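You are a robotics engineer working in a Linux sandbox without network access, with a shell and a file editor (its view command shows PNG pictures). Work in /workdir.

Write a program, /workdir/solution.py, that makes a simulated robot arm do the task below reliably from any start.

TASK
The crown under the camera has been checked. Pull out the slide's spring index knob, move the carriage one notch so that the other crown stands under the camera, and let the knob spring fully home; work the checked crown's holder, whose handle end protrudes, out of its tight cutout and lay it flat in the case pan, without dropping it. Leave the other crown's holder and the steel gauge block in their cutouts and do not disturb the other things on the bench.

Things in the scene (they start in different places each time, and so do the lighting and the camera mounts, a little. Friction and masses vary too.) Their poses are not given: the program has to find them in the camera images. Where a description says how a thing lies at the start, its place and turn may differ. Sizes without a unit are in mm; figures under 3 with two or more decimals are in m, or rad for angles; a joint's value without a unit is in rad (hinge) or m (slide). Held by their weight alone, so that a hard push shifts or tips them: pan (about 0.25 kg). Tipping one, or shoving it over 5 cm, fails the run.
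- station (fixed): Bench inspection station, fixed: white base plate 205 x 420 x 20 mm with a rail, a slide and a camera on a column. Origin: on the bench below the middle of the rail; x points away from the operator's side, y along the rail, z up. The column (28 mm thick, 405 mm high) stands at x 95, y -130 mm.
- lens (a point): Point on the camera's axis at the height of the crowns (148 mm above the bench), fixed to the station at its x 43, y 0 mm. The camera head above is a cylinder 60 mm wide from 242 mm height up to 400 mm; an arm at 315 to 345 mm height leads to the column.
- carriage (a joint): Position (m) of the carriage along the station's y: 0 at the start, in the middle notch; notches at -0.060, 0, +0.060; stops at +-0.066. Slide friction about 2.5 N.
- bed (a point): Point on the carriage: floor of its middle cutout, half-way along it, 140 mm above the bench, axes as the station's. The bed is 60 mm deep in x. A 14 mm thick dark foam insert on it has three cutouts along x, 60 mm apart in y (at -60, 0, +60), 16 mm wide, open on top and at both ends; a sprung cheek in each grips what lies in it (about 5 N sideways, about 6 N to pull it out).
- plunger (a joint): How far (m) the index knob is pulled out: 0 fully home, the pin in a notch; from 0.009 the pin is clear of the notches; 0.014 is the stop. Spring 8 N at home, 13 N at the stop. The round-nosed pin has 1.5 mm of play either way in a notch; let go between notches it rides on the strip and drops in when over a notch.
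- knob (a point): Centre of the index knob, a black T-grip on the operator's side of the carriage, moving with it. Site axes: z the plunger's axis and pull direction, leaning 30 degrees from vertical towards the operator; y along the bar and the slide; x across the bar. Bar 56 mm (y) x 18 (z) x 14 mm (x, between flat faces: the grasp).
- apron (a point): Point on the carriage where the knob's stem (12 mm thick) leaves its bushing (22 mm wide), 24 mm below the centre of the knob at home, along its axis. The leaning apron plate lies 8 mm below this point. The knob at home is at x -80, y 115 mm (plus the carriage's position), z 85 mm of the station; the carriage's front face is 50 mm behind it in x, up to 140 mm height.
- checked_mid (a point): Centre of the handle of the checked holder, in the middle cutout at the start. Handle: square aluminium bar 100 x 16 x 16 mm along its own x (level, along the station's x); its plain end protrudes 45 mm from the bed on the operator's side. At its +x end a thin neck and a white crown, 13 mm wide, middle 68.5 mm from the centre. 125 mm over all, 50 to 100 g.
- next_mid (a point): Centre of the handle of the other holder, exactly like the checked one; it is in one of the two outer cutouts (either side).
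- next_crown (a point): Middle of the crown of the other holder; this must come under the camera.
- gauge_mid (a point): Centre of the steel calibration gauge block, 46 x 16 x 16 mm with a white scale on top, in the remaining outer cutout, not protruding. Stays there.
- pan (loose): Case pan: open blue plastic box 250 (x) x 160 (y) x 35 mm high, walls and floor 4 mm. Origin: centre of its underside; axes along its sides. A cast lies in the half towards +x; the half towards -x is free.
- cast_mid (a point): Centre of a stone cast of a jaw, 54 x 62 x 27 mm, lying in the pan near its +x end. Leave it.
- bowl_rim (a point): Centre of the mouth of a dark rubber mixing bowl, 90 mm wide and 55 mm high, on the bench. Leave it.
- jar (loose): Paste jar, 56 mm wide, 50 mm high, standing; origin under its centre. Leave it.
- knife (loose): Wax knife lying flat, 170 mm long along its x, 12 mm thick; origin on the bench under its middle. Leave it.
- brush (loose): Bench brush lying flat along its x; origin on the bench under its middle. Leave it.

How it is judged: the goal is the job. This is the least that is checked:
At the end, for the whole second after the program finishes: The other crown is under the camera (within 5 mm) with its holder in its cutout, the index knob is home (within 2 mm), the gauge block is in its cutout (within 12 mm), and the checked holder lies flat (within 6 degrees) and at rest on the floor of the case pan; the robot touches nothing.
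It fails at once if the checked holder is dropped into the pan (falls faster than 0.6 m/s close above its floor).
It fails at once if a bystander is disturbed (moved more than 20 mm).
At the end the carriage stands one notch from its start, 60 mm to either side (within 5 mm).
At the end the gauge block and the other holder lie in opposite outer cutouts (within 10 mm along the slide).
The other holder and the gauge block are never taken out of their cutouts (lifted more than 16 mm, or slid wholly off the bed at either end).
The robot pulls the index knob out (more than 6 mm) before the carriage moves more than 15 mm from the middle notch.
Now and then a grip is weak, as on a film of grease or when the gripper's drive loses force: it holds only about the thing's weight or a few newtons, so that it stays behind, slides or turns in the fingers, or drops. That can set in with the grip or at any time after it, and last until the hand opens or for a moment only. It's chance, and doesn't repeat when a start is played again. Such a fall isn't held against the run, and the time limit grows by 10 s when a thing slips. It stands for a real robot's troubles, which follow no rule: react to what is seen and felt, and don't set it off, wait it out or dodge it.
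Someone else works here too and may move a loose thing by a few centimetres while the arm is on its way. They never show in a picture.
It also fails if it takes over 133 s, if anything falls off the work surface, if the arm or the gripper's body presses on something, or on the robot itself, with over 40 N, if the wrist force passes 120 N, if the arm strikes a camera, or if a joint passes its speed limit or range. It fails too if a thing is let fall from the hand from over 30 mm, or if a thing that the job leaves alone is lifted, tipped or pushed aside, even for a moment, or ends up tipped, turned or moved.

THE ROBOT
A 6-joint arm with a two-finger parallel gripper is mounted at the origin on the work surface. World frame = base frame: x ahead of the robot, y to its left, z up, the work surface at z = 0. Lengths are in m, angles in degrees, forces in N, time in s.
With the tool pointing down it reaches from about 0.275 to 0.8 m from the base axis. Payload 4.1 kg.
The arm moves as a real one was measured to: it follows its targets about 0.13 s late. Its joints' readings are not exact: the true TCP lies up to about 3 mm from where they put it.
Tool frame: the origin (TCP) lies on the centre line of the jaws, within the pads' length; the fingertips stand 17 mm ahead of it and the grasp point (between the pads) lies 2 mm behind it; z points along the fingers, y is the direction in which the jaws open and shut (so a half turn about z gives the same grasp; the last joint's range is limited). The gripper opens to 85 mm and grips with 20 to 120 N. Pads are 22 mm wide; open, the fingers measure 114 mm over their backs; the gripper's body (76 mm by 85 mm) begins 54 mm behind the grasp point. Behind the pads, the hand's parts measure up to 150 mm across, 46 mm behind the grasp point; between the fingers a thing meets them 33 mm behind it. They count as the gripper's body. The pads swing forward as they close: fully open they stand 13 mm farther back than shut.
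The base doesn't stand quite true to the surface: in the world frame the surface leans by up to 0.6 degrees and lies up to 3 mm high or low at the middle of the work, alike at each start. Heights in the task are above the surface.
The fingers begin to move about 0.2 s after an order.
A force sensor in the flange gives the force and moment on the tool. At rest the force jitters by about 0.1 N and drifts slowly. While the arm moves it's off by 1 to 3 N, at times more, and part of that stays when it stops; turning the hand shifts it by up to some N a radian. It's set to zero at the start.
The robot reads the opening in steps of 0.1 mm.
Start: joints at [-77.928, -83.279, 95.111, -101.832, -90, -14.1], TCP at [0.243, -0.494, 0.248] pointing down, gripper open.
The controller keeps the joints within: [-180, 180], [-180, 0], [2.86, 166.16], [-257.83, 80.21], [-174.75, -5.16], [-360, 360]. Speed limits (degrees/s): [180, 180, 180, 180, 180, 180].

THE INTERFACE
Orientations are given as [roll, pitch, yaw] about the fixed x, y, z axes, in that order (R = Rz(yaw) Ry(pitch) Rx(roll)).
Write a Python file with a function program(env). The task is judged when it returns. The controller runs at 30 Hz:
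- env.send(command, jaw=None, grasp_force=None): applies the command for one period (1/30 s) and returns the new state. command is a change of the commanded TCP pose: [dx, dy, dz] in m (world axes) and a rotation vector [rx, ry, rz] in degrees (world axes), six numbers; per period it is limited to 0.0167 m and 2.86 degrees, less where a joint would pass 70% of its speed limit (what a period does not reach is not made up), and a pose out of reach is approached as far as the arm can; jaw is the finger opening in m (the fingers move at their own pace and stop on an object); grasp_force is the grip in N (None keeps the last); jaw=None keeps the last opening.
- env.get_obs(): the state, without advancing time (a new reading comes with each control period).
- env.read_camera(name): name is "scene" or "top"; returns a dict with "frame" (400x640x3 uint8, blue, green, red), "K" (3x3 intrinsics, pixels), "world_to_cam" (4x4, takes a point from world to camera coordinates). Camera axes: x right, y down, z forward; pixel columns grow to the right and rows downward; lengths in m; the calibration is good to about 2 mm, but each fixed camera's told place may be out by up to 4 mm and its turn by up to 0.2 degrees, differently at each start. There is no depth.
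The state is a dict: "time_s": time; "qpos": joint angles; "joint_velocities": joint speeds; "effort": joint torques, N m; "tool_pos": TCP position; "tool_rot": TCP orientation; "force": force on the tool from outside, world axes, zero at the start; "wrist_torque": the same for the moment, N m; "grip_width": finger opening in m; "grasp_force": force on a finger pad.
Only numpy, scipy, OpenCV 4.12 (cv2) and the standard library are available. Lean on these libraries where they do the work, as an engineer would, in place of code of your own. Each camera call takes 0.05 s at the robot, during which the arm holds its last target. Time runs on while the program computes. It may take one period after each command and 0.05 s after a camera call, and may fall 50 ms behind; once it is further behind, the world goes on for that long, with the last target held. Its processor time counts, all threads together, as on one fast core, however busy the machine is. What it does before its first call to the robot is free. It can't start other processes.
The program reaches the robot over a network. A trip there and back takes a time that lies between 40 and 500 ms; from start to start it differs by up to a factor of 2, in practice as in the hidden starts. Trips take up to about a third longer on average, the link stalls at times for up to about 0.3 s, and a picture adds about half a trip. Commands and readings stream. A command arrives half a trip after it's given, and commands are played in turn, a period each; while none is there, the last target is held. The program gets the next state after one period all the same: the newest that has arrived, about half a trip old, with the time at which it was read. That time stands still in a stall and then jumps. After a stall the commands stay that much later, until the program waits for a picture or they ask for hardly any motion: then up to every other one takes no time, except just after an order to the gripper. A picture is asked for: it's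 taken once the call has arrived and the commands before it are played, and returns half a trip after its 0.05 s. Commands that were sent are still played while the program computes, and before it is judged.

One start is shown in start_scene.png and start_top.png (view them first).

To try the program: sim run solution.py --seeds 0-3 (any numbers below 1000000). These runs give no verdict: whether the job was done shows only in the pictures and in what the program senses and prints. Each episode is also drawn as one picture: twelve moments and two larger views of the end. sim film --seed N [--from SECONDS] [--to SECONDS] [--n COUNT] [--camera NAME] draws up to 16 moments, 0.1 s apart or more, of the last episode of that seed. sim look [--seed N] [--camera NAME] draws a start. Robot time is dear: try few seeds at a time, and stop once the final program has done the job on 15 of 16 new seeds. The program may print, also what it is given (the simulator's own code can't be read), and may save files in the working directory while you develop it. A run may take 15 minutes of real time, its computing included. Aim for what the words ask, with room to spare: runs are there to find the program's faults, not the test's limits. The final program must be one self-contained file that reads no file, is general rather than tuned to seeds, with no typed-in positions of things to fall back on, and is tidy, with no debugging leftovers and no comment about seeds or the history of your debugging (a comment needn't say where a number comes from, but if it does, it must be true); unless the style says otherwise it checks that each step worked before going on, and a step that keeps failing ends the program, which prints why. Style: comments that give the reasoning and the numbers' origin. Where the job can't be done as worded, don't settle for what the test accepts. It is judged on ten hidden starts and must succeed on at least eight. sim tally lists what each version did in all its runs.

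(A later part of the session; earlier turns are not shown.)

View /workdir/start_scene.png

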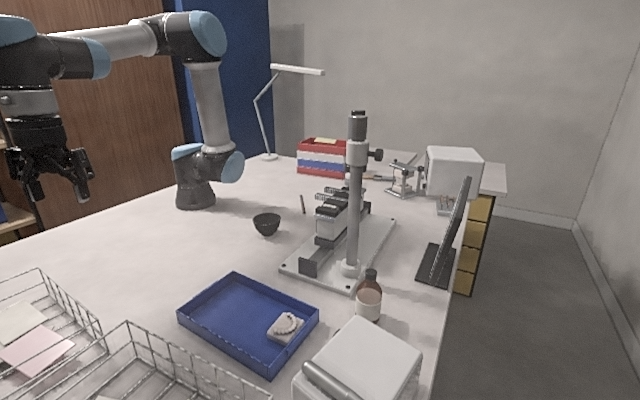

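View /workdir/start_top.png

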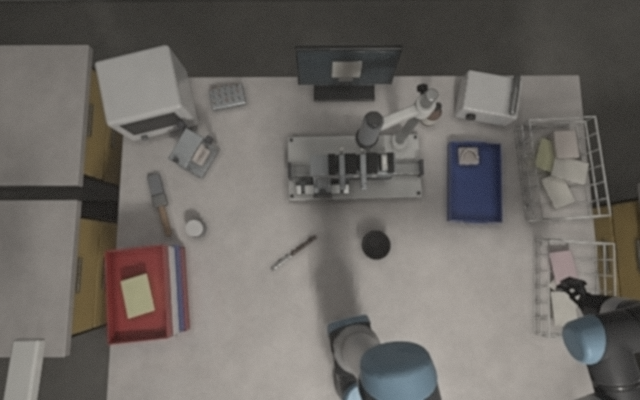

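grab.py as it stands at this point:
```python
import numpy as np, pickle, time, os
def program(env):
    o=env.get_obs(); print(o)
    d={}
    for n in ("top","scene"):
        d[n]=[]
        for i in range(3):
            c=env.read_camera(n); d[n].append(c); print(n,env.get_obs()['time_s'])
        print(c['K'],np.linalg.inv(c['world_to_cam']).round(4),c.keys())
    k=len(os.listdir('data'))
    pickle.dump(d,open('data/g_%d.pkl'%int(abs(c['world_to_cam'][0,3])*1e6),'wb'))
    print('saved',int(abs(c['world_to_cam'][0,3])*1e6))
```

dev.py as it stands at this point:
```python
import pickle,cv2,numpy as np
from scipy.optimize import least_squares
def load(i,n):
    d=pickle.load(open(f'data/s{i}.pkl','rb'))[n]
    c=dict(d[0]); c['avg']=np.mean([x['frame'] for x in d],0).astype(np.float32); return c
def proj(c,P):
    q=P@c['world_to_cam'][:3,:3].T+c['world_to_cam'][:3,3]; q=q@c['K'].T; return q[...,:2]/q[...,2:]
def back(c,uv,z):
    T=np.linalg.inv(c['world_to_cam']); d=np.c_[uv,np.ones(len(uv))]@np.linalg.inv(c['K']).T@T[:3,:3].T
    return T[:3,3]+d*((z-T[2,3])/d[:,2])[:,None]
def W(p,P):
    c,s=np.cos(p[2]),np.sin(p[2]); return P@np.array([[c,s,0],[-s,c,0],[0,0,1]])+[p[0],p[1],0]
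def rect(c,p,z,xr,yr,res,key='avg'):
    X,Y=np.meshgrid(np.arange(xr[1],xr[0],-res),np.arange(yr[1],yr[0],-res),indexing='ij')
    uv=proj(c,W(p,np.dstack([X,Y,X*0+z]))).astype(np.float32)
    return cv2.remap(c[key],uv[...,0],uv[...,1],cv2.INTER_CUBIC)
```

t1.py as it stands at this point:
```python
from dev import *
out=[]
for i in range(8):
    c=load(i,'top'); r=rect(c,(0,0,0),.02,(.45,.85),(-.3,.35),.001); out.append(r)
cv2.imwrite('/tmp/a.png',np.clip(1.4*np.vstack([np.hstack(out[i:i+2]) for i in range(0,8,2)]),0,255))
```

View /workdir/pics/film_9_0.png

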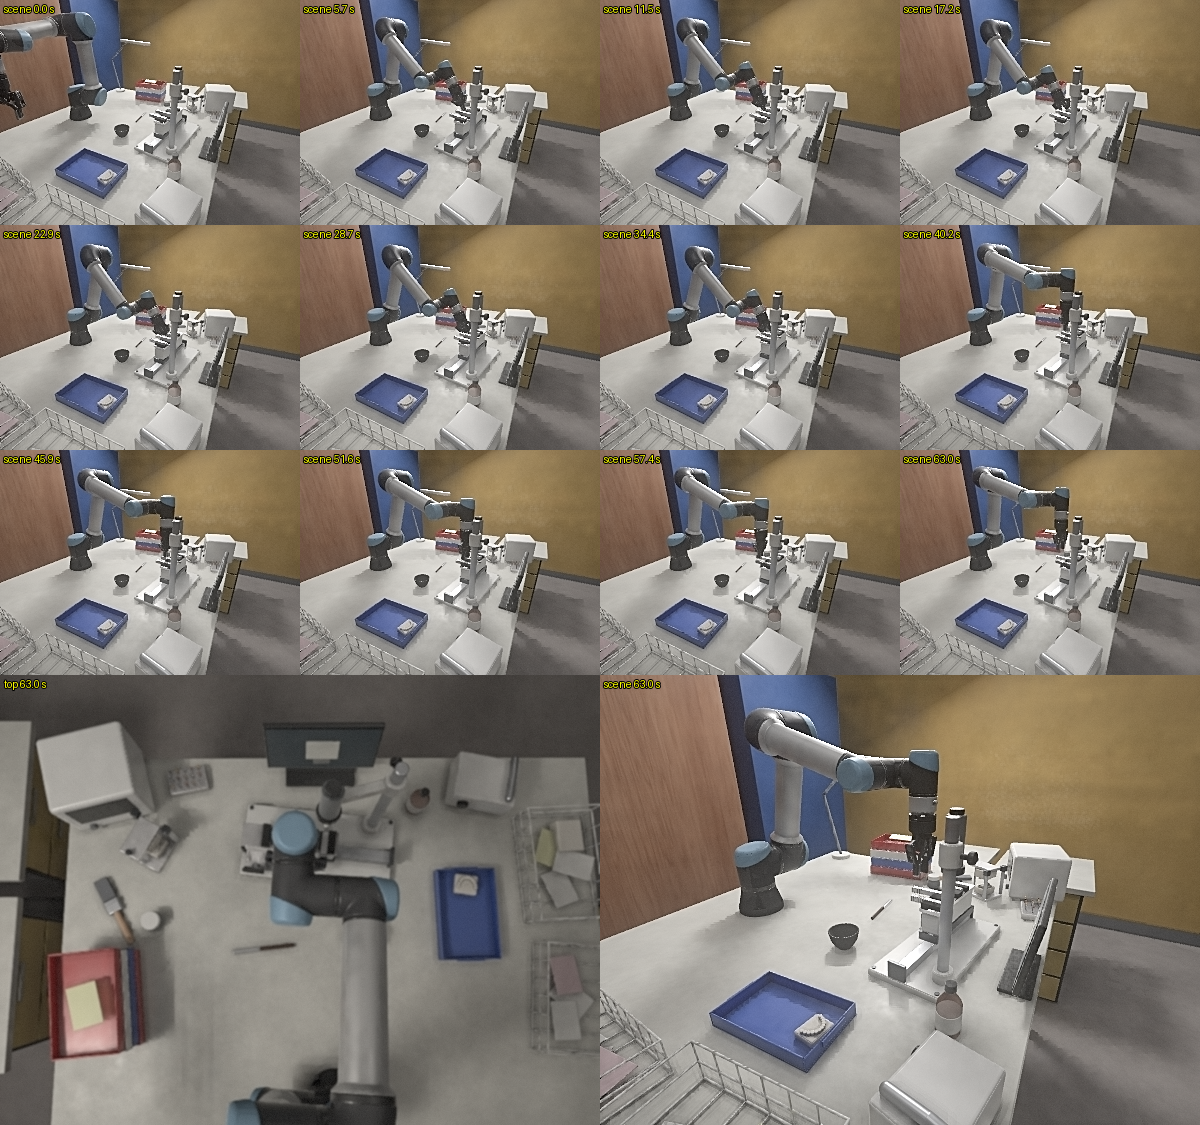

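```bash
cd /workdir; cat > grab.py <<'E'
import pickle, os
def program(env):
    d={'top':[env.read_camera('top')],'scene':[env.read_camera('scene')]}
    k=int(abs(d['top'][0]['world_to_cam'][0,3])*1e8)
    pickle.dump(d,open('data/g_%d.pkl'%k,'wb')); print('saved',k)
E
sim run grab.py --seeds 8-39 > /tmp/o.txt; python3 - <<'E'
import re,os
t=open('/tmp/o.txt').read()
for s,k in re.findall(r'seed (\d+): ran.*?saved (\d+)',t,re.S): os.rename(f'/workdir/data/g_{k}.pkl',f'/workdir/data/s{s}.pkl')
E
ls data | wc -l
```

```bash
cd /workdir; cat > vis.py <<'E'
import cv2
import numpy as np
from scipy.optimize import least_squares
from scipy.spatial import cKDTree
from scipy.spatial.transform import Rotation

MM = 1e-3
UP = np.array([0.0, 0.0, 1.0])

# ---- Geometry from the task description (station axes, m) -------------------
NOTCH = 60 * MM
KNOB_HOME = np.array([-80, 115, 85]) * MM
KNOB_HALF_HEIGHT = 9 * MM
KNOB_LEAN = np.radians(30)
BED_Z, FOAM_Z, BED_FRONT = 140 * MM, 154 * MM, -30 * MM
BAR = 16 * MM                        # the handle's width and height
HANDLE_MID_X = -25 * MM              # 100 mm long, 45 mm of it ahead of the bed
PLAIN_END, CROWN_END = -50 * MM, 75 * MM     # from the handle's centre
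PLATE_Z = 20 * MM
PAN_HALF, PAN_HEIGHT, PAN_WALL = np.array([125, 80]) * MM, 35 * MM, 4 * MM
FINGERTIP = 17 * MM                  # ahead of the TCP

# ---- Geometry measured in rectified top pictures (station axes, m) ----------
SCREW_SPAN = np.array([180, 395]) * MM       # the plate's four dark screws
PLATE_MID = np.array([21, 14, 0]) * MM       # their centre, and the plate's
FOAM_BLOCKS = np.array([[-87, -68], [-52, -8], [8, 52], [68, 96]]) * MM   # y ranges


class Failure(Exception):
    """A step could not be done; the text says why."""


# =============================================================================
# Seeing
# =============================================================================
class Frame:
    """An upright frame: an origin and a turn about the vertical."""

    def __init__(self, origin, yaw):
        self.origin, self.yaw = np.array(origin, float), yaw
        self.rot = Rotation.from_euler("z", yaw)
        self.matrix = self.rot.as_matrix()
        self.ex, self.ey = self.matrix[:, 0], self.matrix[:, 1]

    def world(self, local):
        return self.origin + np.asarray(local) @ self.matrix.T

    def local(self, point):
        return (np.asarray(point) - self.origin) @ self.matrix


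class Picture:
    """One camera frame with its calibration."""

    def __init__(self, shot):
        self.colour = shot["frame"].astype(np.float32)
        # In log brightness a contrast is the same in light and in shade.
        self.shade = np.log(self.colour.mean(axis=2) + 5)
        self.K, self.pose = np.array(shot["K"]), np.array(shot["world_to_cam"])

    def project(self, points):
        rays = (points @ self.pose[:3, :3].T + self.pose[:3, 3]) @ self.K.T
        return (rays[..., :2] / rays[..., 2:]).astype(np.float32)

    def on_plane(self, pixels, z):
        """The points at height z that are seen at these pixels."""
        to_world = np.linalg.inv(self.pose)
        rays = np.c_[pixels, np.ones(len(pixels))] @ (to_world[:3, :3] @ np.linalg.inv(self.K)).T
        return to_world[:3, 3] + rays * ((z - to_world[2, 3]) / rays[:, 2:])

    def sample(self, image, frame, xs, ys, z):
        """`image` on a level grid of `frame`: a row for each x, a column for each y."""
        grid = np.stack(np.broadcast_arrays(xs[:, None], ys[None, :], z), axis=-1)
        return cv2.remap(image, self.project(frame.world(grid)), None, cv2.INTER_LINEAR)

    def blueness(self):
        """About 0 on grey things and 0.3 on the pan, whatever the brightness."""
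        blue, green, red = cv2.split(cv2.GaussianBlur(self.colour, (0, 0), 0.7))
        return (blue - np.maximum(green, red)) / (blue + 15)


def span(low_mm, high_mm, step_mm=1.0):
    return np.arange(low_mm, high_mm + step_mm / 2, step_mm) * MM


def dark_spots(top):
    """Sub-pixel centres and strengths of small dark dots."""
    smooth = cv2.GaussianBlur(top.shade, (0, 0), 1.3)
    uu, vv = cv2.Sobel(smooth, -1, 2, 0, ksize=1), cv2.Sobel(smooth, -1, 0, 2, ksize=1)
    uv = cv2.Sobel(smooth, -1, 1, 1, ksize=1) / 4
    # The Hessian's lesser eigenvalue is large on a dot and small along an edge.
    # The screws give 0.06 to 0.11.
    strength = (uu + vv) / 2 - np.hypot((uu - vv) / 2, uv)
    peaks = (strength == cv2.dilate(strength, np.ones((5, 5)))) & (strength > 0.025)
    v, u = np.nonzero(peaks[1:-1, 1:-1])
    v, u = v + 1, u + 1
    du = (smooth[v, u - 1] - smooth[v, u + 1]) / (2 * uu[v, u])
    dv = (smooth[v - 1, u] - smooth[v + 1, u]) / (2 * vv[v, u])
    return np.c_[u + du, v + dv], strength[v, u]


def find_station(top):
    """The station's frame from its screws, or None.

    Three screws are enough, as the column can hide one. The dark foam has to be
    where they put it, which rules out chance patterns of other dots.
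    """
    pixels, strength = dark_spots(top)
    dots = top.on_plane(pixels, PLATE_Z)[:, :2]
    tree = cKDTree(dots)
    model = SCREW_SPAN / 2 * np.array([[-1, -1], [-1, 1], [1, -1], [1, 1]])
    sides = dots[None] - dots[:, None]
    # A long side, taken so that the station's x points away from the robot.
    fits = (abs(np.linalg.norm(sides, axis=2) - SCREW_SPAN[1]) < 6 * MM) & (sides[..., 1] > 0)
    best, best_score = None, 0.0
    for a, b in zip(*np.nonzero(fits)):
        across = np.array([sides[a, b, 1], -sides[a, b, 0]]) * SCREW_SPAN[0] / SCREW_SPAN[1]
        for near in (dots[[a, b]], dots[[a, b]] - across):
            miss, index = tree.query(np.r_[near, near + across])
            seen = miss < 5 * MM
            if seen.sum() < 3:
                continue
            want, got = model[seen], dots[index[seen]]
            turn, _ = Rotation.align_vectors(*(np.pad(p - p.mean(0), ((0, 0), (0, 1))) for p in (got, want)))
            middle = np.r_[got.mean(0), 0] - turn.apply(np.r_[want.mean(0), 0])
            station = Frame(middle - turn.apply(PLATE_MID), turn.as_rotvec()[2])
            score = strength[index[seen]].sum()
            if score > best_score and foam_match(top, station, span(-3, 3)).max() > 0.75:
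                best, best_score = station, score
    return best


def foam_match(top, station, offsets):
    """Correlation of the picture with the foam's stripes, for each carriage offset."""
    step = offsets[1] - offsets[0]
    ys = np.arange(-95 * MM, 104 * MM, step)
    in_foam = ((ys[:, None] > FOAM_BLOCKS[:, 0]) & (ys[:, None] < FOAM_BLOCKS[:, 1])).any(axis=1)
    seen_ys = ys[0] + offsets[0] + step * np.arange(len(ys) + len(offsets) - 1)
    profile = top.sample(top.shade, station, span(-16, 16, 2), seen_ys, FOAM_Z).mean(axis=0)
    return cv2.matchTemplate(profile[None], np.float32(~in_foam)[None], cv2.TM_CCOEFF_NORMED)[0]


def find_carriage(top, station):
    """The carriage's position along the rail, or None."""
    offsets = span(-68, 68, 0.25)
    match = foam_match(top, station, offsets)
    return offsets[match.argmax()] if match.max() > 0.7 else None


def other_holder_side(top, station):
    """+1 or -1 for the cutout that holds the other holder, or None if unclear.

    The holders are alike and lit alike, so the other one is the one that looks
    like the middle one, both in the foam and where only a holder protrudes.
    """
    def strip(y):
        return top.sample(top.shade, station, span(-70, 22, 2), y + span(-4, 4, 2), BED_Z + BAR)

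    unlike = {side: np.abs(strip(side * NOTCH) - strip(0)).mean() for side in (1, -1)}
    return unlike


def find_pan(picture, expected=None):
    """The pan's frame (x within a quarter turn of the world's), or None.

    The box's outline is fitted to the convex part of the blue patch's outline, so
    that the cast, or the hand in front of the pan, does no harm.
    """
    corners = np.array([[x * PAN_HALF[0], y * PAN_HALF[1], z]
                        for x in (-1, 1) for y in (-1, 1) for z in (0, PAN_HEIGHT)])

    def outline(pose):
        return cv2.convexHull(picture.project(Frame([*pose[:2], 0], pose[2]).world(corners)))

    def distances(polygon, points):
        return np.array([cv2.pointPolygonTest(polygon, p, True) for p in points.tolist()])

    blue = cv2.morphologyEx(np.uint8(picture.blueness() > PAN_BLUE), cv2.MORPH_OPEN, np.ones((2, 2)), anchor=(0,0)) if 0 else np.uint8(picture.blueness() > PAN_BLUE)
    patches, _ = cv2.findContours(blue, cv2.RETR_EXTERNAL, cv2.CHAIN_APPROX_NONE)
    for patch in sorted(patches, key=cv2.contourArea, reverse=True)[:4]:
        edge = np.float32(patch[:, 0])
        hull = cv2.convexHull(edge)
        edge = edge[distances(hull, edge) < 1.5][::3]
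        if len(edge) < 20:
            continue
        if expected is None:
            centre, size, angle = cv2.minAreaRect(np.float32(picture.on_plane(edge, PAN_HEIGHT)[:, :2]))
            guess = np.r_[centre, np.radians(angle + (90 if size[0] < size[1] else 0))]
        else:
            guess = np.r_[expected.origin[:2], expected.yaw]
        fit = least_squares(lambda pose: distances(outline(pose), edge), guess, loss="soft_l1",
                            diff_step=1e-3, x_scale=[1, 1, 8], max_nfev=30)
        filled = cv2.contourArea(hull) / cv2.contourArea(outline(fit.x))
        if 0.8 < filled < 1.2 and np.median(abs(fit.fun)) < 1.5:
            f= Frame([*fit.x[:2], 0], (fit.x[2] + np.pi / 2) % np.pi - np.pi / 2); f.q=(filled,np.median(abs(fit.fun)));return f
    return None
PAN_BLUE=.12
E
cat > t3.py <<'E'
from vis import *
import pickle,time
ims=[];pans=[]
for i in range(40):
    d=pickle.load(open(f'data/s{i}.pkl','rb')); top=Picture(d['top'][0]); sc=Picture(d['scene'][0])
    t=time.time(); s=find_station(top); t1=time.time()-t
    if s is None: print(i,'NONE'); continue
    u=other_holder_side(top,s); t=time.time();p=find_pan(top);t2=time.time()-t; q=find_pan(sc,Frame(p.origin+[.03,.03,0],p.yaw+.1))
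    print(i,s.origin[:2].round(3),'%.1f c=%.2f m=%.2f  +%.3f -%.3f'%(np.degrees(s.yaw),find_carriage(top,s)*1e3,foam_match(top,s,span(-3,3)).max(),u[1],u[-1]),p.origin[:2].round(3),'%.1f'%np.degrees(p.yaw),np.round(p.q,2),None if q is None else (((q.origin-p.origin)[:2]*1e3).round(1),round(np.degrees(q.yaw-p.yaw),1),np.round(q.q,2)),'%.2f %.2f'%(t1,t2))
    im=top.sample(top.colour,s,span(-110,70)[::-1],span(-110,150)[::-1],.155)*1.4
    cv2.putText(im,f'{i} '+('L' if u[1]<u[-1] else 'R'),(2,14),0,.5,(0,0,255),2); ims.append(im)
    pans.append(top.sample(top.colour,p,span(-135,135,2)[::-1],span(-90,90,2)[::-1],.02)*1.4)
cv2.imwrite('/tmp/a.png',np.clip(np.vstack([np.hstack(ims[i:i+5]) for i in range(0,len(ims)//5*5,5)]),0,255).astype(np.uint8))
cv2.imwrite('/tmp/b.png',np.clip(np.vstack([np.hstack(pans[i:i+10]) for i in range(0,len(ims)//10*10,10)]),0,255).astype(np.uint8))
E
python3 t3.py
```

View /tmp/a.png

View /tmp/b.png

```text
43
```

```text
0 [0.662 0.028] -6.7 c=0.50 m=0.91  +0.243 -0.043 [ 0.49  -0.368] 0.8 [0.97 0.94] (array([-4.9, -0.9]), np.float64(-0.0), array([0.96, 1.08])) 0.02 0.01
1 [0.623 0.027] 14.8 c=0.00 m=0.91  +0.026 -0.186 [ 0.593 -0.351] -2.8 [0.95 1.26] None 0.01 0.01
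2 [0.627 0.119] -5.0 c=1.00 m=0.88  +0.114 -0.279 [ 0.415 -0.324] 5.1 [0.99 0.67] (array([-0.3, -1.3]), np.float64(0.2), array([0.96, 1.08])) 0.02 0.01
3 [ 0.668 -0.003] 6.4 c=1.50 m=0.87  +0.447 -0.200 [ 0.567 -0.38 ] 4.4 [0.94 1.39] None 0.02 0.00
4 [0.648 0.02 ] -5.3 c=0.50 m=0.89  +0.216 -0.219 [ 0.557 -0.387] 11.4 [0.95 1.47] (array([ 3.3, -1.9]), np.float64(0.9), array([0.96, 1.29])) 0.01 0.01
5 [0.604 0.029] -0.6 c=0.50 m=0.91  +0.308 -0.030 [ 0.555 -0.287] -0.2 [0.97 0.88] (array([ 4.7, -4. ]), np.float64(0.3), array([0.98, 0.75])) 0.01 0.01
Traceback (most recent call last):
  File "/workdir/t3.py", line 8, in <module>
    u=other_holder_side(top,s); t=time.time();p=find_pan(top);t2=time.time()-t; q=find_pan(sc,Frame(p.origin+[.03,.03,0],p.yaw+.1))
                                                                                                    ^^^^^^^^
AttributeError: 'NoneType' object has no attribute 'origin'
```

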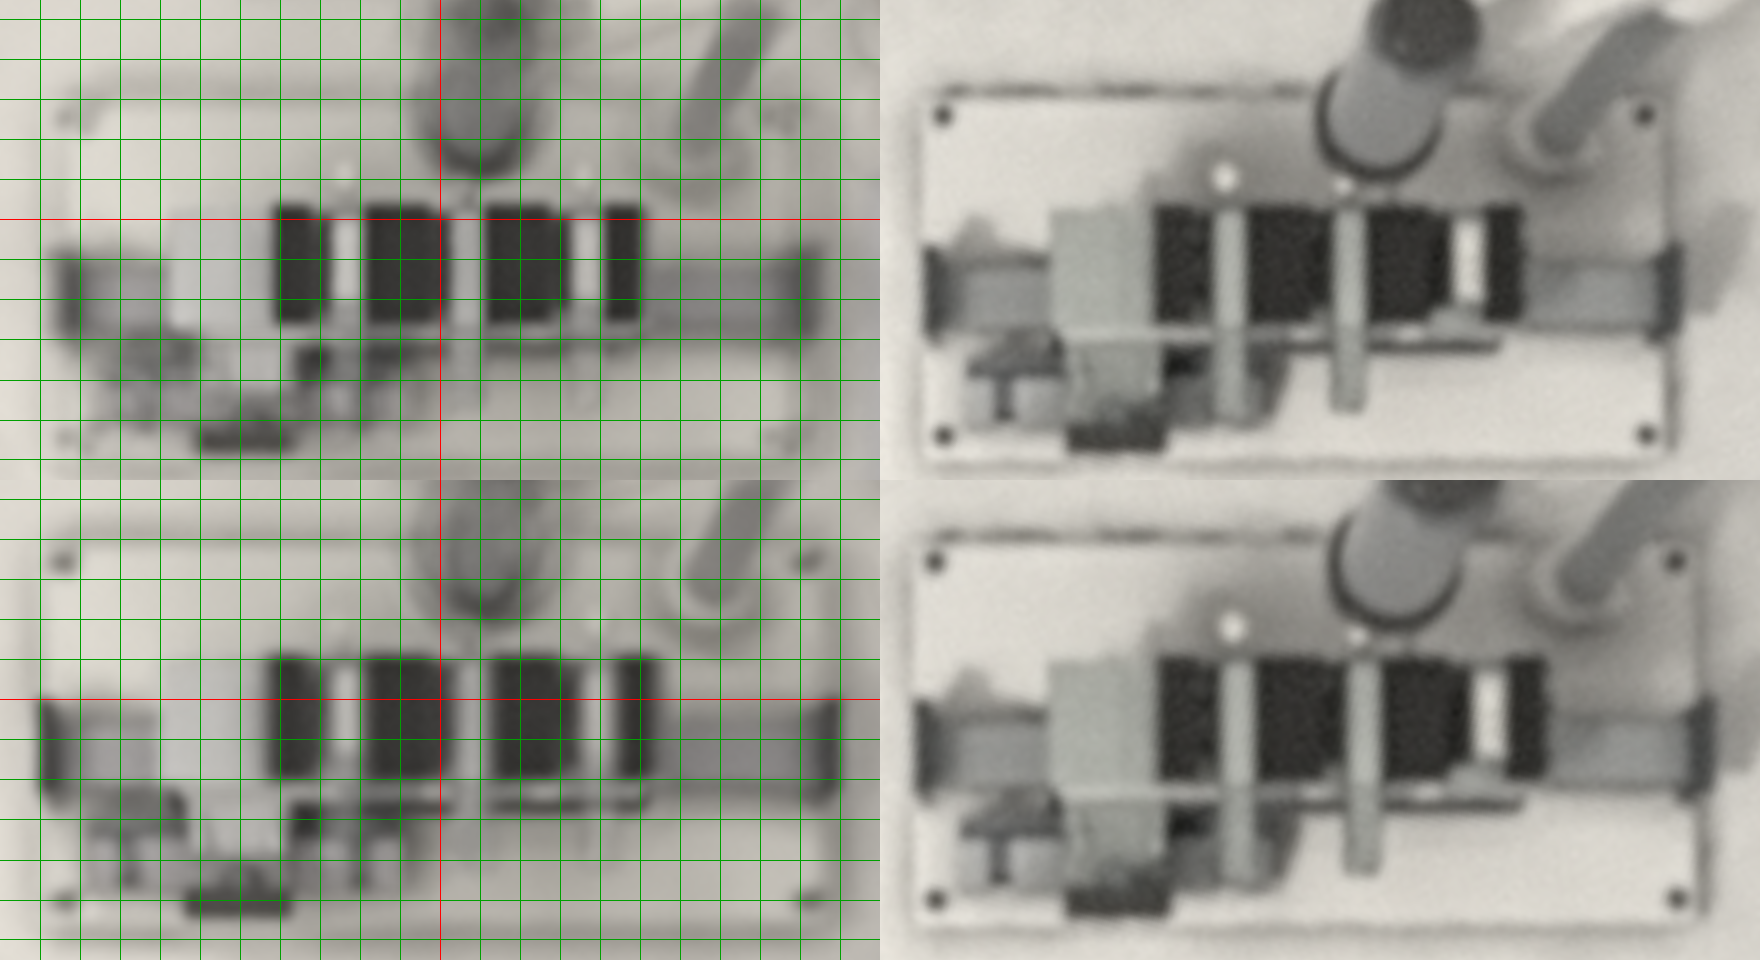

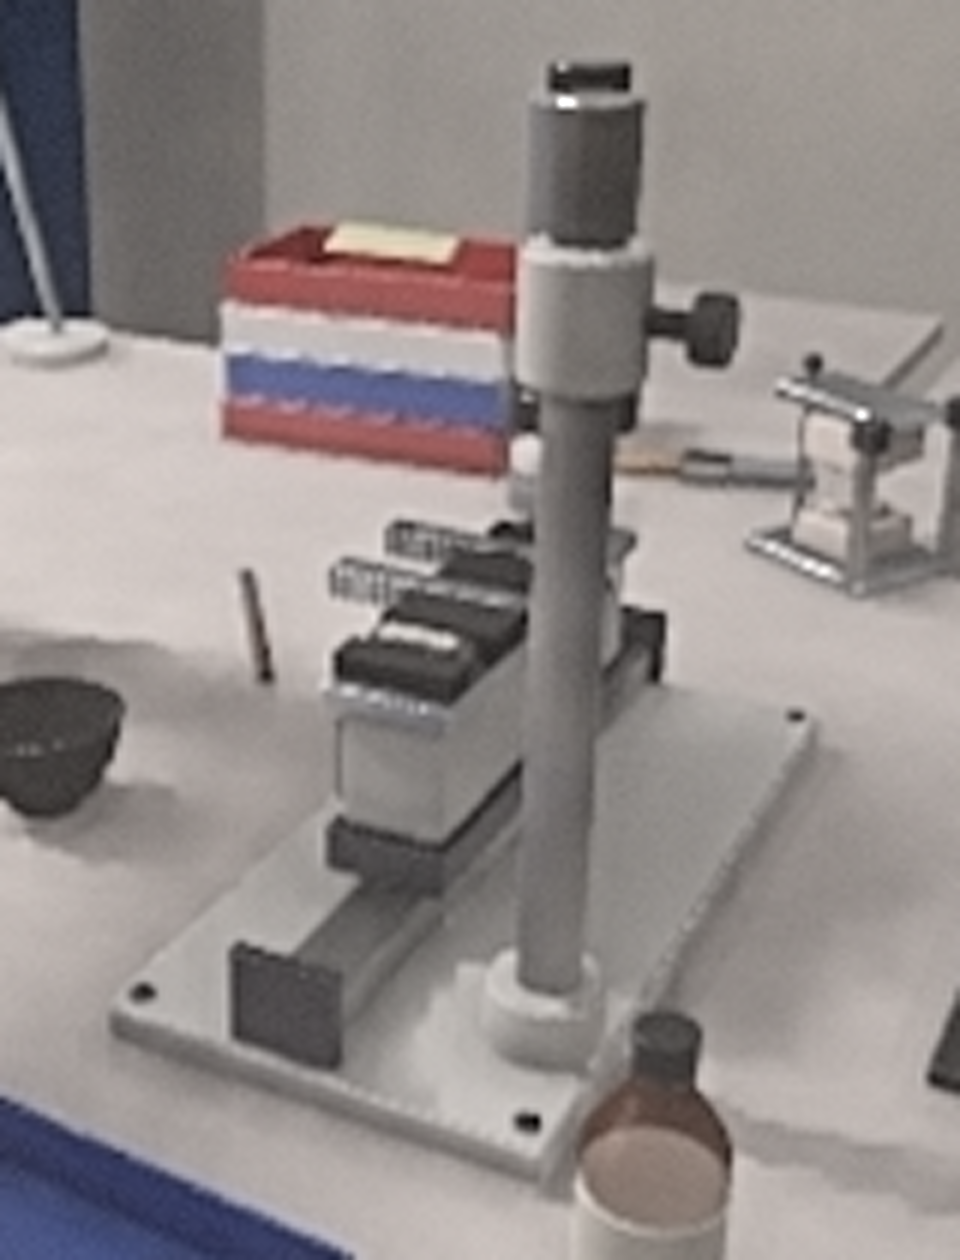

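```bash
cd /workdir; cat > t4.py <<'E'
from vis import *
import pickle,time
ims=[];bl=[]
for i in range(40):
    d=pickle.load(open(f'data/s{i}.pkl','rb')); top=Picture(d['top'][0]); sc=Picture(d['scene'][0])
    s=find_station(top)
    if s is None: print(i,'NONE'); continue
    u=other_holder_side(top,s)
    print(i,s.origin[:2].round(3),'%.1f c=%.2f m=%.2f  +%.3f -%.3f'%(np.degrees(s.yaw),find_carriage(top,s)*1e3,foam_match(top,s,span(-3,3)).max(),u[1],u[-1]))
    im=top.sample(top.colour,s,span(-110,70,.8)[::-1],span(-110,130,.8)[::-1],.155)*1.4
    cv2.putText(im,f'{i} '+('L' if u[1]<u[-1] else 'R'),(2,14),0,.5,(0,0,255),2); ims.append(im)
    if i<12: bl.append(np.hstack([top.blueness()[120:320,400:540],sc.blueness()[200:400,100:350]])*600+60)
cv2.imwrite('/tmp/a.png',np.clip(np.vstack([np.hstack(ims[i:i+5]) for i in range(0,len(ims)//5*5,5)]),0,255).astype(np.uint8))
cv2.imwrite('/tmp/b.png',np.clip(np.vstack([np.hstack(bl[i:i+3]) for i in range(0,12,3)]),0,255).astype(np.uint8))
E
python3 t4.py
```

View /tmp/a.png

View /tmp/b.png

```text
0 [0.662 0.028] -6.7 c=0.50 m=0.91  +0.243 -0.043
1 [0.623 0.027] 14.8 c=0.00 m=0.91  +0.026 -0.186
2 [0.627 0.119] -5.0 c=1.00 m=0.88  +0.114 -0.279
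3 [ 0.668 -0.003] 6.4 c=1.50 m=0.87  +0.447 -0.200
4 [0.648 0.02 ] -5.3 c=0.50 m=0.89  +0.216 -0.219
5 [0.604 0.029] -0.6 c=0.50 m=0.91  +0.308 -0.030
6 [0.573 0.14 ] 1.8 c=0.75 m=0.90  +0.033 -0.138
7 [0.556 0.063] -1.6 c=0.75 m=0.90  +0.139 -0.238
8 [0.535 0.096] 11.0 c=0.25 m=0.90  +0.222 -0.051
9 [0.57  0.007] 10.7 c=1.00 m=0.89  +0.034 -0.234
10 [ 0.619 -0.021] -3.7 c=0.50 m=0.92  +0.260 -0.066
11 [0.5   0.016] -6.1 c=0.50 m=0.90  +0.289 -0.098
12 [0.535 0.151] -3.0 c=-1.50 m=0.87  +0.087 -0.188
13 [0.612 0.016] -1.0 c=0.75 m=0.91  +0.277 -0.057
14 [0.573 0.001] 12.9 c=0.50 m=0.88  +0.239 -0.259
15 [0.571 0.006] -5.9 c=0.50 m=0.86  +0.578 -0.143
16 [ 0.605 -0.027] 0.8 c=0.50 m=0.89  +0.037 -0.208
17 [0.594 0.097] 1.6 c=0.25 m=0.89  +0.032 -0.184
18 [0.551 0.162] -5.1 c=0.00 m=0.88  +0.064 -0.173
19 [0.635 0.016] -5.5 c=-0.50 m=0.89  +0.033 -0.198
20 [0.546 0.141] 5.2 c=0.75 m=0.91  +0.038 -0.175
21 [0.671 0.078] -5.1 c=-0.25 m=0.83  +0.354 -0.465
22 [0.656 0.06 ] 7.9 c=0.25 m=0.89  +0.104 -0.451
23 [0.615 0.002] -4.5 c=0.25 m=0.84  +0.108 -0.458
24 [0.537 0.163] 4.7 c=0.75 m=0.86  +0.396 -0.141
25 [0.512 0.151] 1.6 c=-0.25 m=0.92  +0.273 -0.181
26 [0.556 0.096] 9.1 c=-0.25 m=0.91  +0.054 -0.176
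27 [0.598 0.085] 0.6 c=1.25 m=0.90  +0.136 -0.225
28 [0.576 0.13 ] -6.0 c=0.00 m=0.88  +0.387 -0.193
29 [0.501 0.16 ] -0.8 c=0.50 m=0.85  +0.488 -0.250
30 [0.534 0.198] 6.7 c=-0.75 m=0.90  +0.309 -0.026
31 [0.561 0.168] 3.9 c=0.00 m=0.89  +0.148 -0.263
32 [0.599 0.052] 0.4 c=0.25 m=0.89  +0.320 -0.083
33 [0.53  0.046] -1.2 c=0.25 m=0.90  +0.266 -0.036
34 [0.568 0.13 ] 8.0 c=-0.50 m=0.88  +0.079 -0.288
35 [ 0.535 -0.018] 15.0 c=0.00 m=0.89  +0.143 -0.126
36 [0.578 0.054] 2.4 c=1.00 m=0.89  +0.231 -0.215
37 [0.536 0.066] 9.3 c=1.00 m=0.89  +0.346 -0.029
38 [0.6   0.072] 7.5 c=-0.25 m=0.82  +0.154 -0.304
39 [0.626 0.153] 0.0 c=0.25 m=0.88  +0.157 -0.397
```

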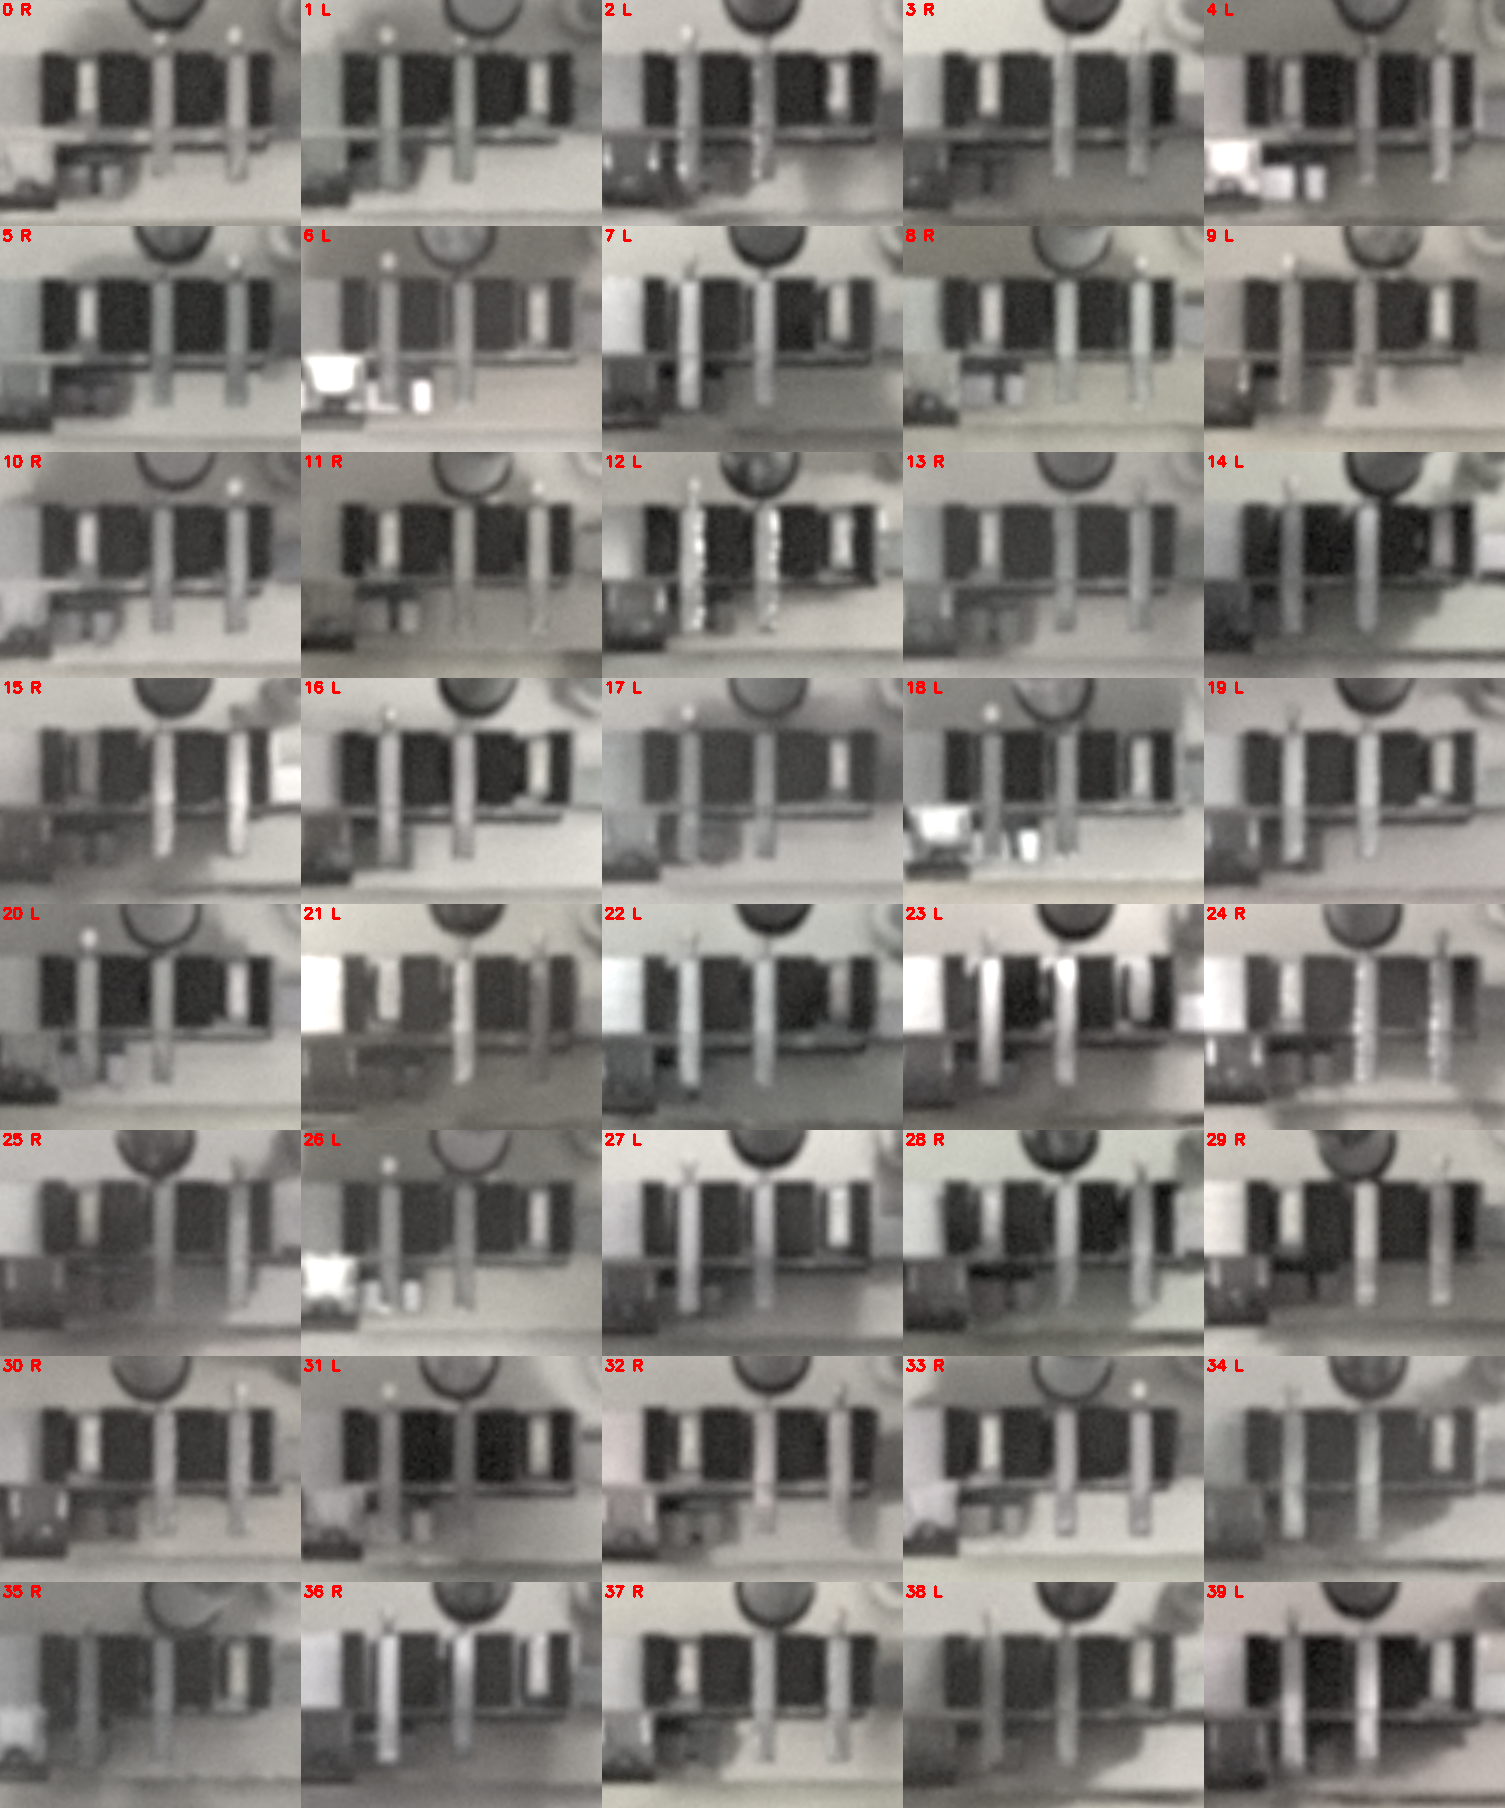

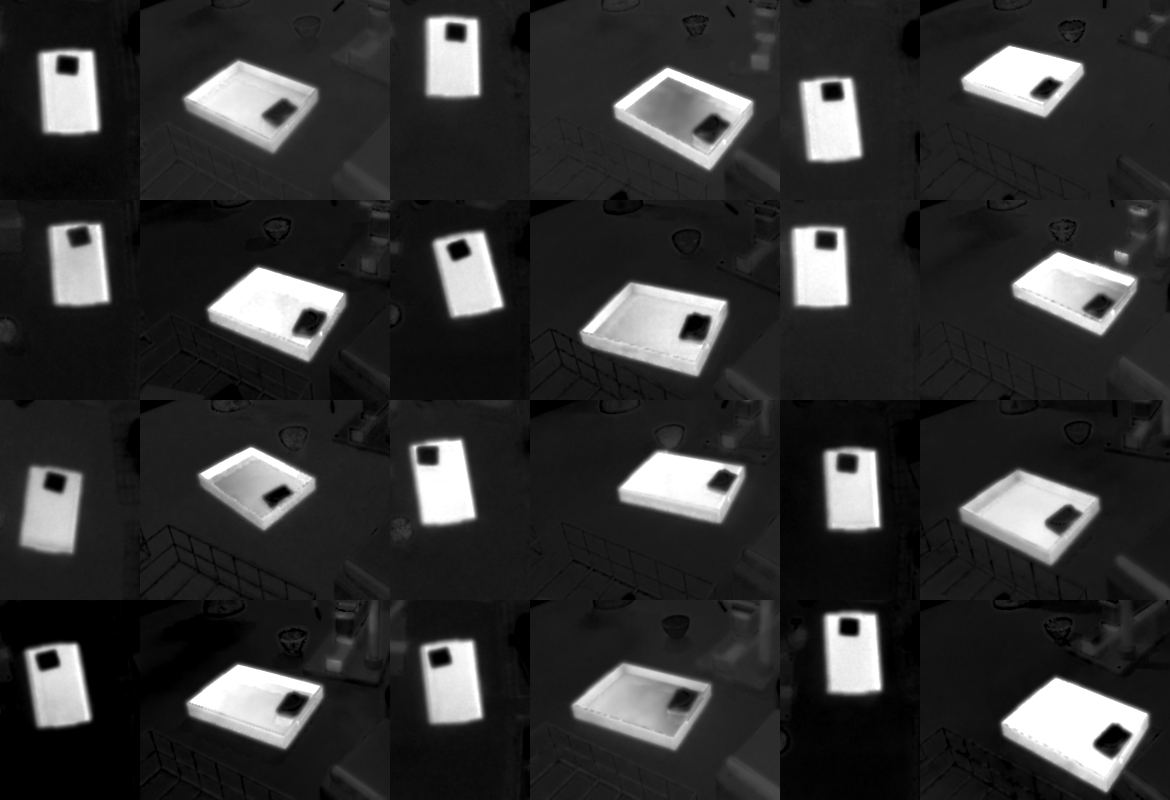

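```bash
cd /workdir; sed -i 's/^PAN_BLUE=.12/PAN_BLUE=.06/; s/np.median(abs(fit.fun)) < 1.5/np.median(abs(fit.fun)) < 2/' vis.py; cat > t5.py <<'E'
from vis import *
import pickle,time
from scipy.ndimage import gaussian_filter1d as gf
T='RLLRRRLLRLRRLRLRLLLLLRLLRRLLRRRLRRLLLRLL'
pans=[]
for i in range(40):
    d=pickle.load(open(f'data/s{i}.pkl','rb')); top=Picture(d['top'][0]); sc=Picture(d['scene'][0])
    s=find_station(top); sd=1 if T[i]=='L' else -1
    def r(y,a,b):
        p=top.sample(top.shade,s,span(a,b),y+span(-3,3),.156).mean(1); return np.abs(gf(p,2,order=1,mode='nearest')).sum()
    p=find_pan(top); q=find_pan(sc,Frame(p.origin+[.03,.03,0],p.yaw+.1))
    print(i,['%.2f/%.2f=%.1f'%(r(-sd*.06,a,b),r(sd*.06,a,b),r(-sd*.06,a,b)/r(sd*.06,a,b)) for a,b in((-60,-10),(-50,-15),(-65,15))],p.origin[:2].round(3),'%.1f'%np.degrees(p.yaw),np.round(p.q,2),None if q is None else (((q.origin-p.origin)[:2]*1e3).round(1),'%.1f'%np.degrees(q.yaw-p.yaw),np.round(q.q,2)))
    pans.append(top.sample(top.colour,p,span(-135,135,1.5)[::-1],span(-90,90,1.5)[::-1],.02)*1.4)
cv2.imwrite('/tmp/b.png',np.clip(np.vstack([np.hstack(pans[i:i+10]) for i in range(0,40,10)]),0,255).astype(np.uint8))
E
python3 t5.py
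```

View /tmp/b.png

```text
0 ['1.37/0.28=4.9', '1.16/0.23=5.1', '1.65/0.33=5.0'] [ 0.49  -0.368] 0.9 [1.03 0.32] (array([-3.5, -3. ]), '-0.1', array([1.  , 0.43]))
1 ['1.45/0.20=7.3', '1.25/0.16=7.7', '1.60/0.24=6.6'] [ 0.592 -0.351] -3.2 [1.01 0.22] (array([  8.6, -15.5]), '0.3', array([0.99, 0.49]))
2 ['1.60/0.30=5.3', '1.28/0.26=4.9', '1.78/0.36=4.9'] [ 0.416 -0.324] 5.1 [1.06 0.56] (array([ 0.4, -2.9]), '0.1', array([1.  , 0.26]))
3 ['1.84/0.41=4.5', '1.49/0.34=4.3', '1.94/0.63=3.1'] [ 0.567 -0.379] 4.3 [1.01 0.46] (array([ 4.6, -0.9]), '-0.1', array([0.98, 0.85]))
4 ['1.44/0.26=5.6', '1.16/0.22=5.3', '2.07/0.33=6.2'] [ 0.557 -0.387] 11.8 [1.  0.7] (array([ 4.6, -2.5]), '0.5', array([0.99, 0.56]))
5 ['1.24/0.24=5.2', '1.06/0.22=4.7', '1.51/0.34=4.5'] [ 0.555 -0.286] -0.3 [1.03 0.42] (array([ 5.9, -5.2]), '0.5', array([1.02, 0.44]))
6 ['0.97/0.23=4.2', '0.89/0.16=5.7', '1.15/0.33=3.5'] [ 0.444 -0.319] -8.5 [0.99 0.88] (array([4.6, 0. ]), '-0.0', array([0.98, 0.76]))
7 ['1.53/0.40=3.8', '1.40/0.28=5.1', '1.67/0.50=3.4'] [ 0.53  -0.295] 8.6 [1.03 0.43] (array([ 5.2, -1.4]), '-0.9', array([1.02, 0.35]))
8 ['1.76/0.28=6.3', '1.43/0.20=7.2', '1.89/0.33=5.7'] [ 0.508 -0.397] 2.7 [0.97 1.13] (array([ 9.2, -4. ]), '-0.3', array([0.95, 1.7 ]))
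9 ['1.32/0.21=6.3', '1.20/0.18=6.6', '1.42/0.25=5.8'] [ 0.508 -0.338] 5.7 [1.   0.46] (array([-4.2, -2.6]), '0.2', array([0.98, 0.58]))
10 ['1.08/0.17=6.2', '0.88/0.16=5.6', '1.30/0.25=5.2'] [ 0.509 -0.363] 6.8 [1.03 0.37] (array([ 5.3, -1.5]), '0.1', array([0.98, 0.59]))
11 ['1.59/0.25=6.3', '1.27/0.20=6.5', '1.71/0.34=5.0'] [ 0.608 -0.372] 0.3 [1.   0.71] (array([ 5.3, -5.4]), '-0.0', array([0.99, 0.48]))
12 ['1.51/0.32=4.7', '1.26/0.24=5.2', '1.63/0.45=3.6'] [ 0.62  -0.322] 12.2 [1.02 0.37] (array([  6.6, -11.8]), '0.1', array([0.99, 0.41]))
13 ['1.06/0.22=4.8', '0.90/0.12=7.7', '1.23/0.25=4.9'] [ 0.489 -0.315] -11.0 [1.04 0.46] (array([ 0.7, -3.9]), '-0.3', array([1. , 0.3]))
14 ['1.31/0.30=4.3', '1.08/0.25=4.4', '1.62/0.47=3.4'] [ 0.559 -0.33 ] 4.3 [1.03 0.46] (array([ 6.2, -4.6]), '0.0', array([1.  , 0.32]))
15 ['0.89/0.24=3.7', '0.65/0.15=4.2', '0.95/0.42=2.3'] [ 0.471 -0.372] -7.6 [1.02 0.56] (array([ 8.2, -9.3]), '-0.4', array([1.02, 0.27]))
16 ['1.47/0.32=4.6', '1.25/0.23=5.5', '1.61/0.39=4.2'] [ 0.538 -0.396] -10.1 [1.01 0.39] (array([10.1,  0.4]), '0.5', array([0.96, 0.77]))
17 ['1.33/0.38=3.5', '1.18/0.31=3.8', '1.54/0.46=3.3'] [ 0.595 -0.391] 3.2 [1.03 0.34] (array([10.7, -8.2]), '-0.1', array([0.98, 0.74]))
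18 ['0.80/0.15=5.2', '0.72/0.12=6.0', '0.95/0.22=4.4'] [ 0.488 -0.344] 4.6 [1.01 0.7 ] (array([ 7.7, -7.6]), '0.1', array([0.96, 1.12]))
19 ['1.33/0.21=6.3', '1.09/0.19=5.9', '1.42/0.33=4.3'] [ 0.468 -0.312] -1.2 [0.99 0.62] (array([-2.1, -8.2]), '-0.6', array([1.01, 0.26]))
20 ['0.95/0.32=2.9', '0.82/0.23=3.5', '1.08/0.41=2.7'] [ 0.39  -0.381] -13.4 [0.97 1.01] (array([ 8.6, -1. ]), '-1.4', array([0.98, 0.66]))
21 ['1.12/0.17=6.5', '1.00/0.13=7.9', '1.30/0.47=2.8'] [ 0.51  -0.332] -9.0 [0.99 0.68] (array([-1.5, -5.2]), '-0.2', array([1. , 0.4]))
22 ['1.55/0.22=7.0', '1.06/0.18=5.9', '1.84/0.29=6.3'] [ 0.542 -0.316] -11.8 [1.04 0.36] (array([4.6, 0.1]), '-0.2', array([0.99, 0.53]))
23 ['1.82/0.46=3.9', '1.58/0.35=4.5', '2.16/0.63=3.4'] [ 0.465 -0.413] 5.0 [1.02 0.63] (array([7.5, 1.8]), '0.4', array([0.98, 0.53]))
24 ['2.18/0.37=6.0', '1.88/0.29=6.4', '2.28/0.62=3.7'] [ 0.515 -0.283] -4.9 [1.01 0.45] (array([  8.4, -12.1]), '-0.2', array([0.99, 0.59]))
25 ['0.84/0.18=4.7', '0.61/0.16=3.8', '1.05/0.39=2.7'] [ 0.52  -0.311] 8.4 [0.99 0.78] (array([ 10.7, -11.2]), '-0.1', array([0.99, 0.42]))
26 ['0.82/0.20=4.2', '0.71/0.14=5.3', '0.95/0.25=3.8'] [ 0.56  -0.344] 9.4 [1.01 0.64] (array([10.9, -4.5]), '0.5', array([0.99, 0.42]))
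27 ['1.72/0.29=5.9', '1.53/0.26=6.0', '1.88/0.34=5.6'] [ 0.466 -0.321] -6.7 [1.03 0.5 ] (array([ 6.6, -0.2]), '-0.2', array([1.01, 0.32]))
28 ['2.35/0.28=8.4', '1.81/0.21=8.7', '2.60/0.42=6.2'] [ 0.615 -0.307] 0.9 [1.01 0.6 ] (array([ 5.9, -6.4]), '-0.5', array([0.99, 0.55]))
29 ['2.41/0.36=6.7', '2.21/0.22=10.2', '2.52/0.59=4.3'] [ 0.433 -0.395] -1.7 [1.02 0.32] (array([11.4, -8.3]), '-0.5', array([0.99, 0.45]))
30 ['1.25/0.21=6.1', '0.94/0.16=5.8', '1.40/0.27=5.2'] [ 0.602 -0.264] 6.8 [1.01 0.47] (array([ 7.7, -8.1]), '-0.1', array([1.01, 0.3 ]))
31 ['1.24/0.23=5.4', '1.13/0.19=6.0', '1.45/0.37=3.9'] [ 0.51  -0.371] -6.0 [1.02 0.36] (array([-4.2, -4.3]), '-0.1', array([0.99, 0.41]))
32 ['1.49/0.27=5.6', '1.24/0.22=5.5', '1.70/0.34=5.0'] [ 0.594 -0.319] -10.1 [1.02 0.35] (array([ 1.2, -8.1]), '-0.0', array([1.  , 0.34]))
33 ['1.31/0.29=4.6', '1.07/0.22=4.9', '1.39/0.39=3.6'] [ 0.54 -0.37] -14.0 [1.   0.61] (array([ 3.1, -1.4]), '-0.3', array([0.97, 1.08]))
34 ['1.33/0.34=3.9', '1.06/0.25=4.2', '1.60/0.50=3.2'] [ 0.453 -0.278] -10.7 [1.02 0.43] (array([ 6. , -2.5]), '-0.5', array([1.02, 0.29]))
35 ['0.71/0.18=4.0', '0.62/0.14=4.3', '0.82/0.22=3.7'] [ 0.557 -0.409] 1.9 [1.01 0.68] (array([4.6, 0.8]), '0.9', array([0.96, 0.94]))
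36 ['1.45/0.24=6.0', '1.26/0.21=5.9', '1.60/0.36=4.4'] [ 0.603 -0.384] -0.4 [1.03 0.65] (array([ 6. , -0.8]), '-0.3', array([1. , 0.5]))
37 ['1.39/0.24=5.8', '1.09/0.22=5.0', '1.55/0.30=5.2'] [ 0.462 -0.347] 5.9 [1.03 0.35] (array([ 7. , -1.3]), '-0.4', array([0.96, 1.07]))
38 ['1.24/0.17=7.4', '1.04/0.12=9.0', '1.49/0.34=4.3'] [ 0.451 -0.405] -2.7 [0.99 0.9 ] (array([  6.6, -11.3]), '-0.4', array([0.99, 0.6 ]))
39 ['1.43/0.47=3.0', '1.09/0.36=3.0', '1.75/0.59=3.0'] [ 0.596 -0.342] 13.7 [1.   0.74] (array([ 8.8, -2.2]), '0.0', array([0.98, 0.76]))
```

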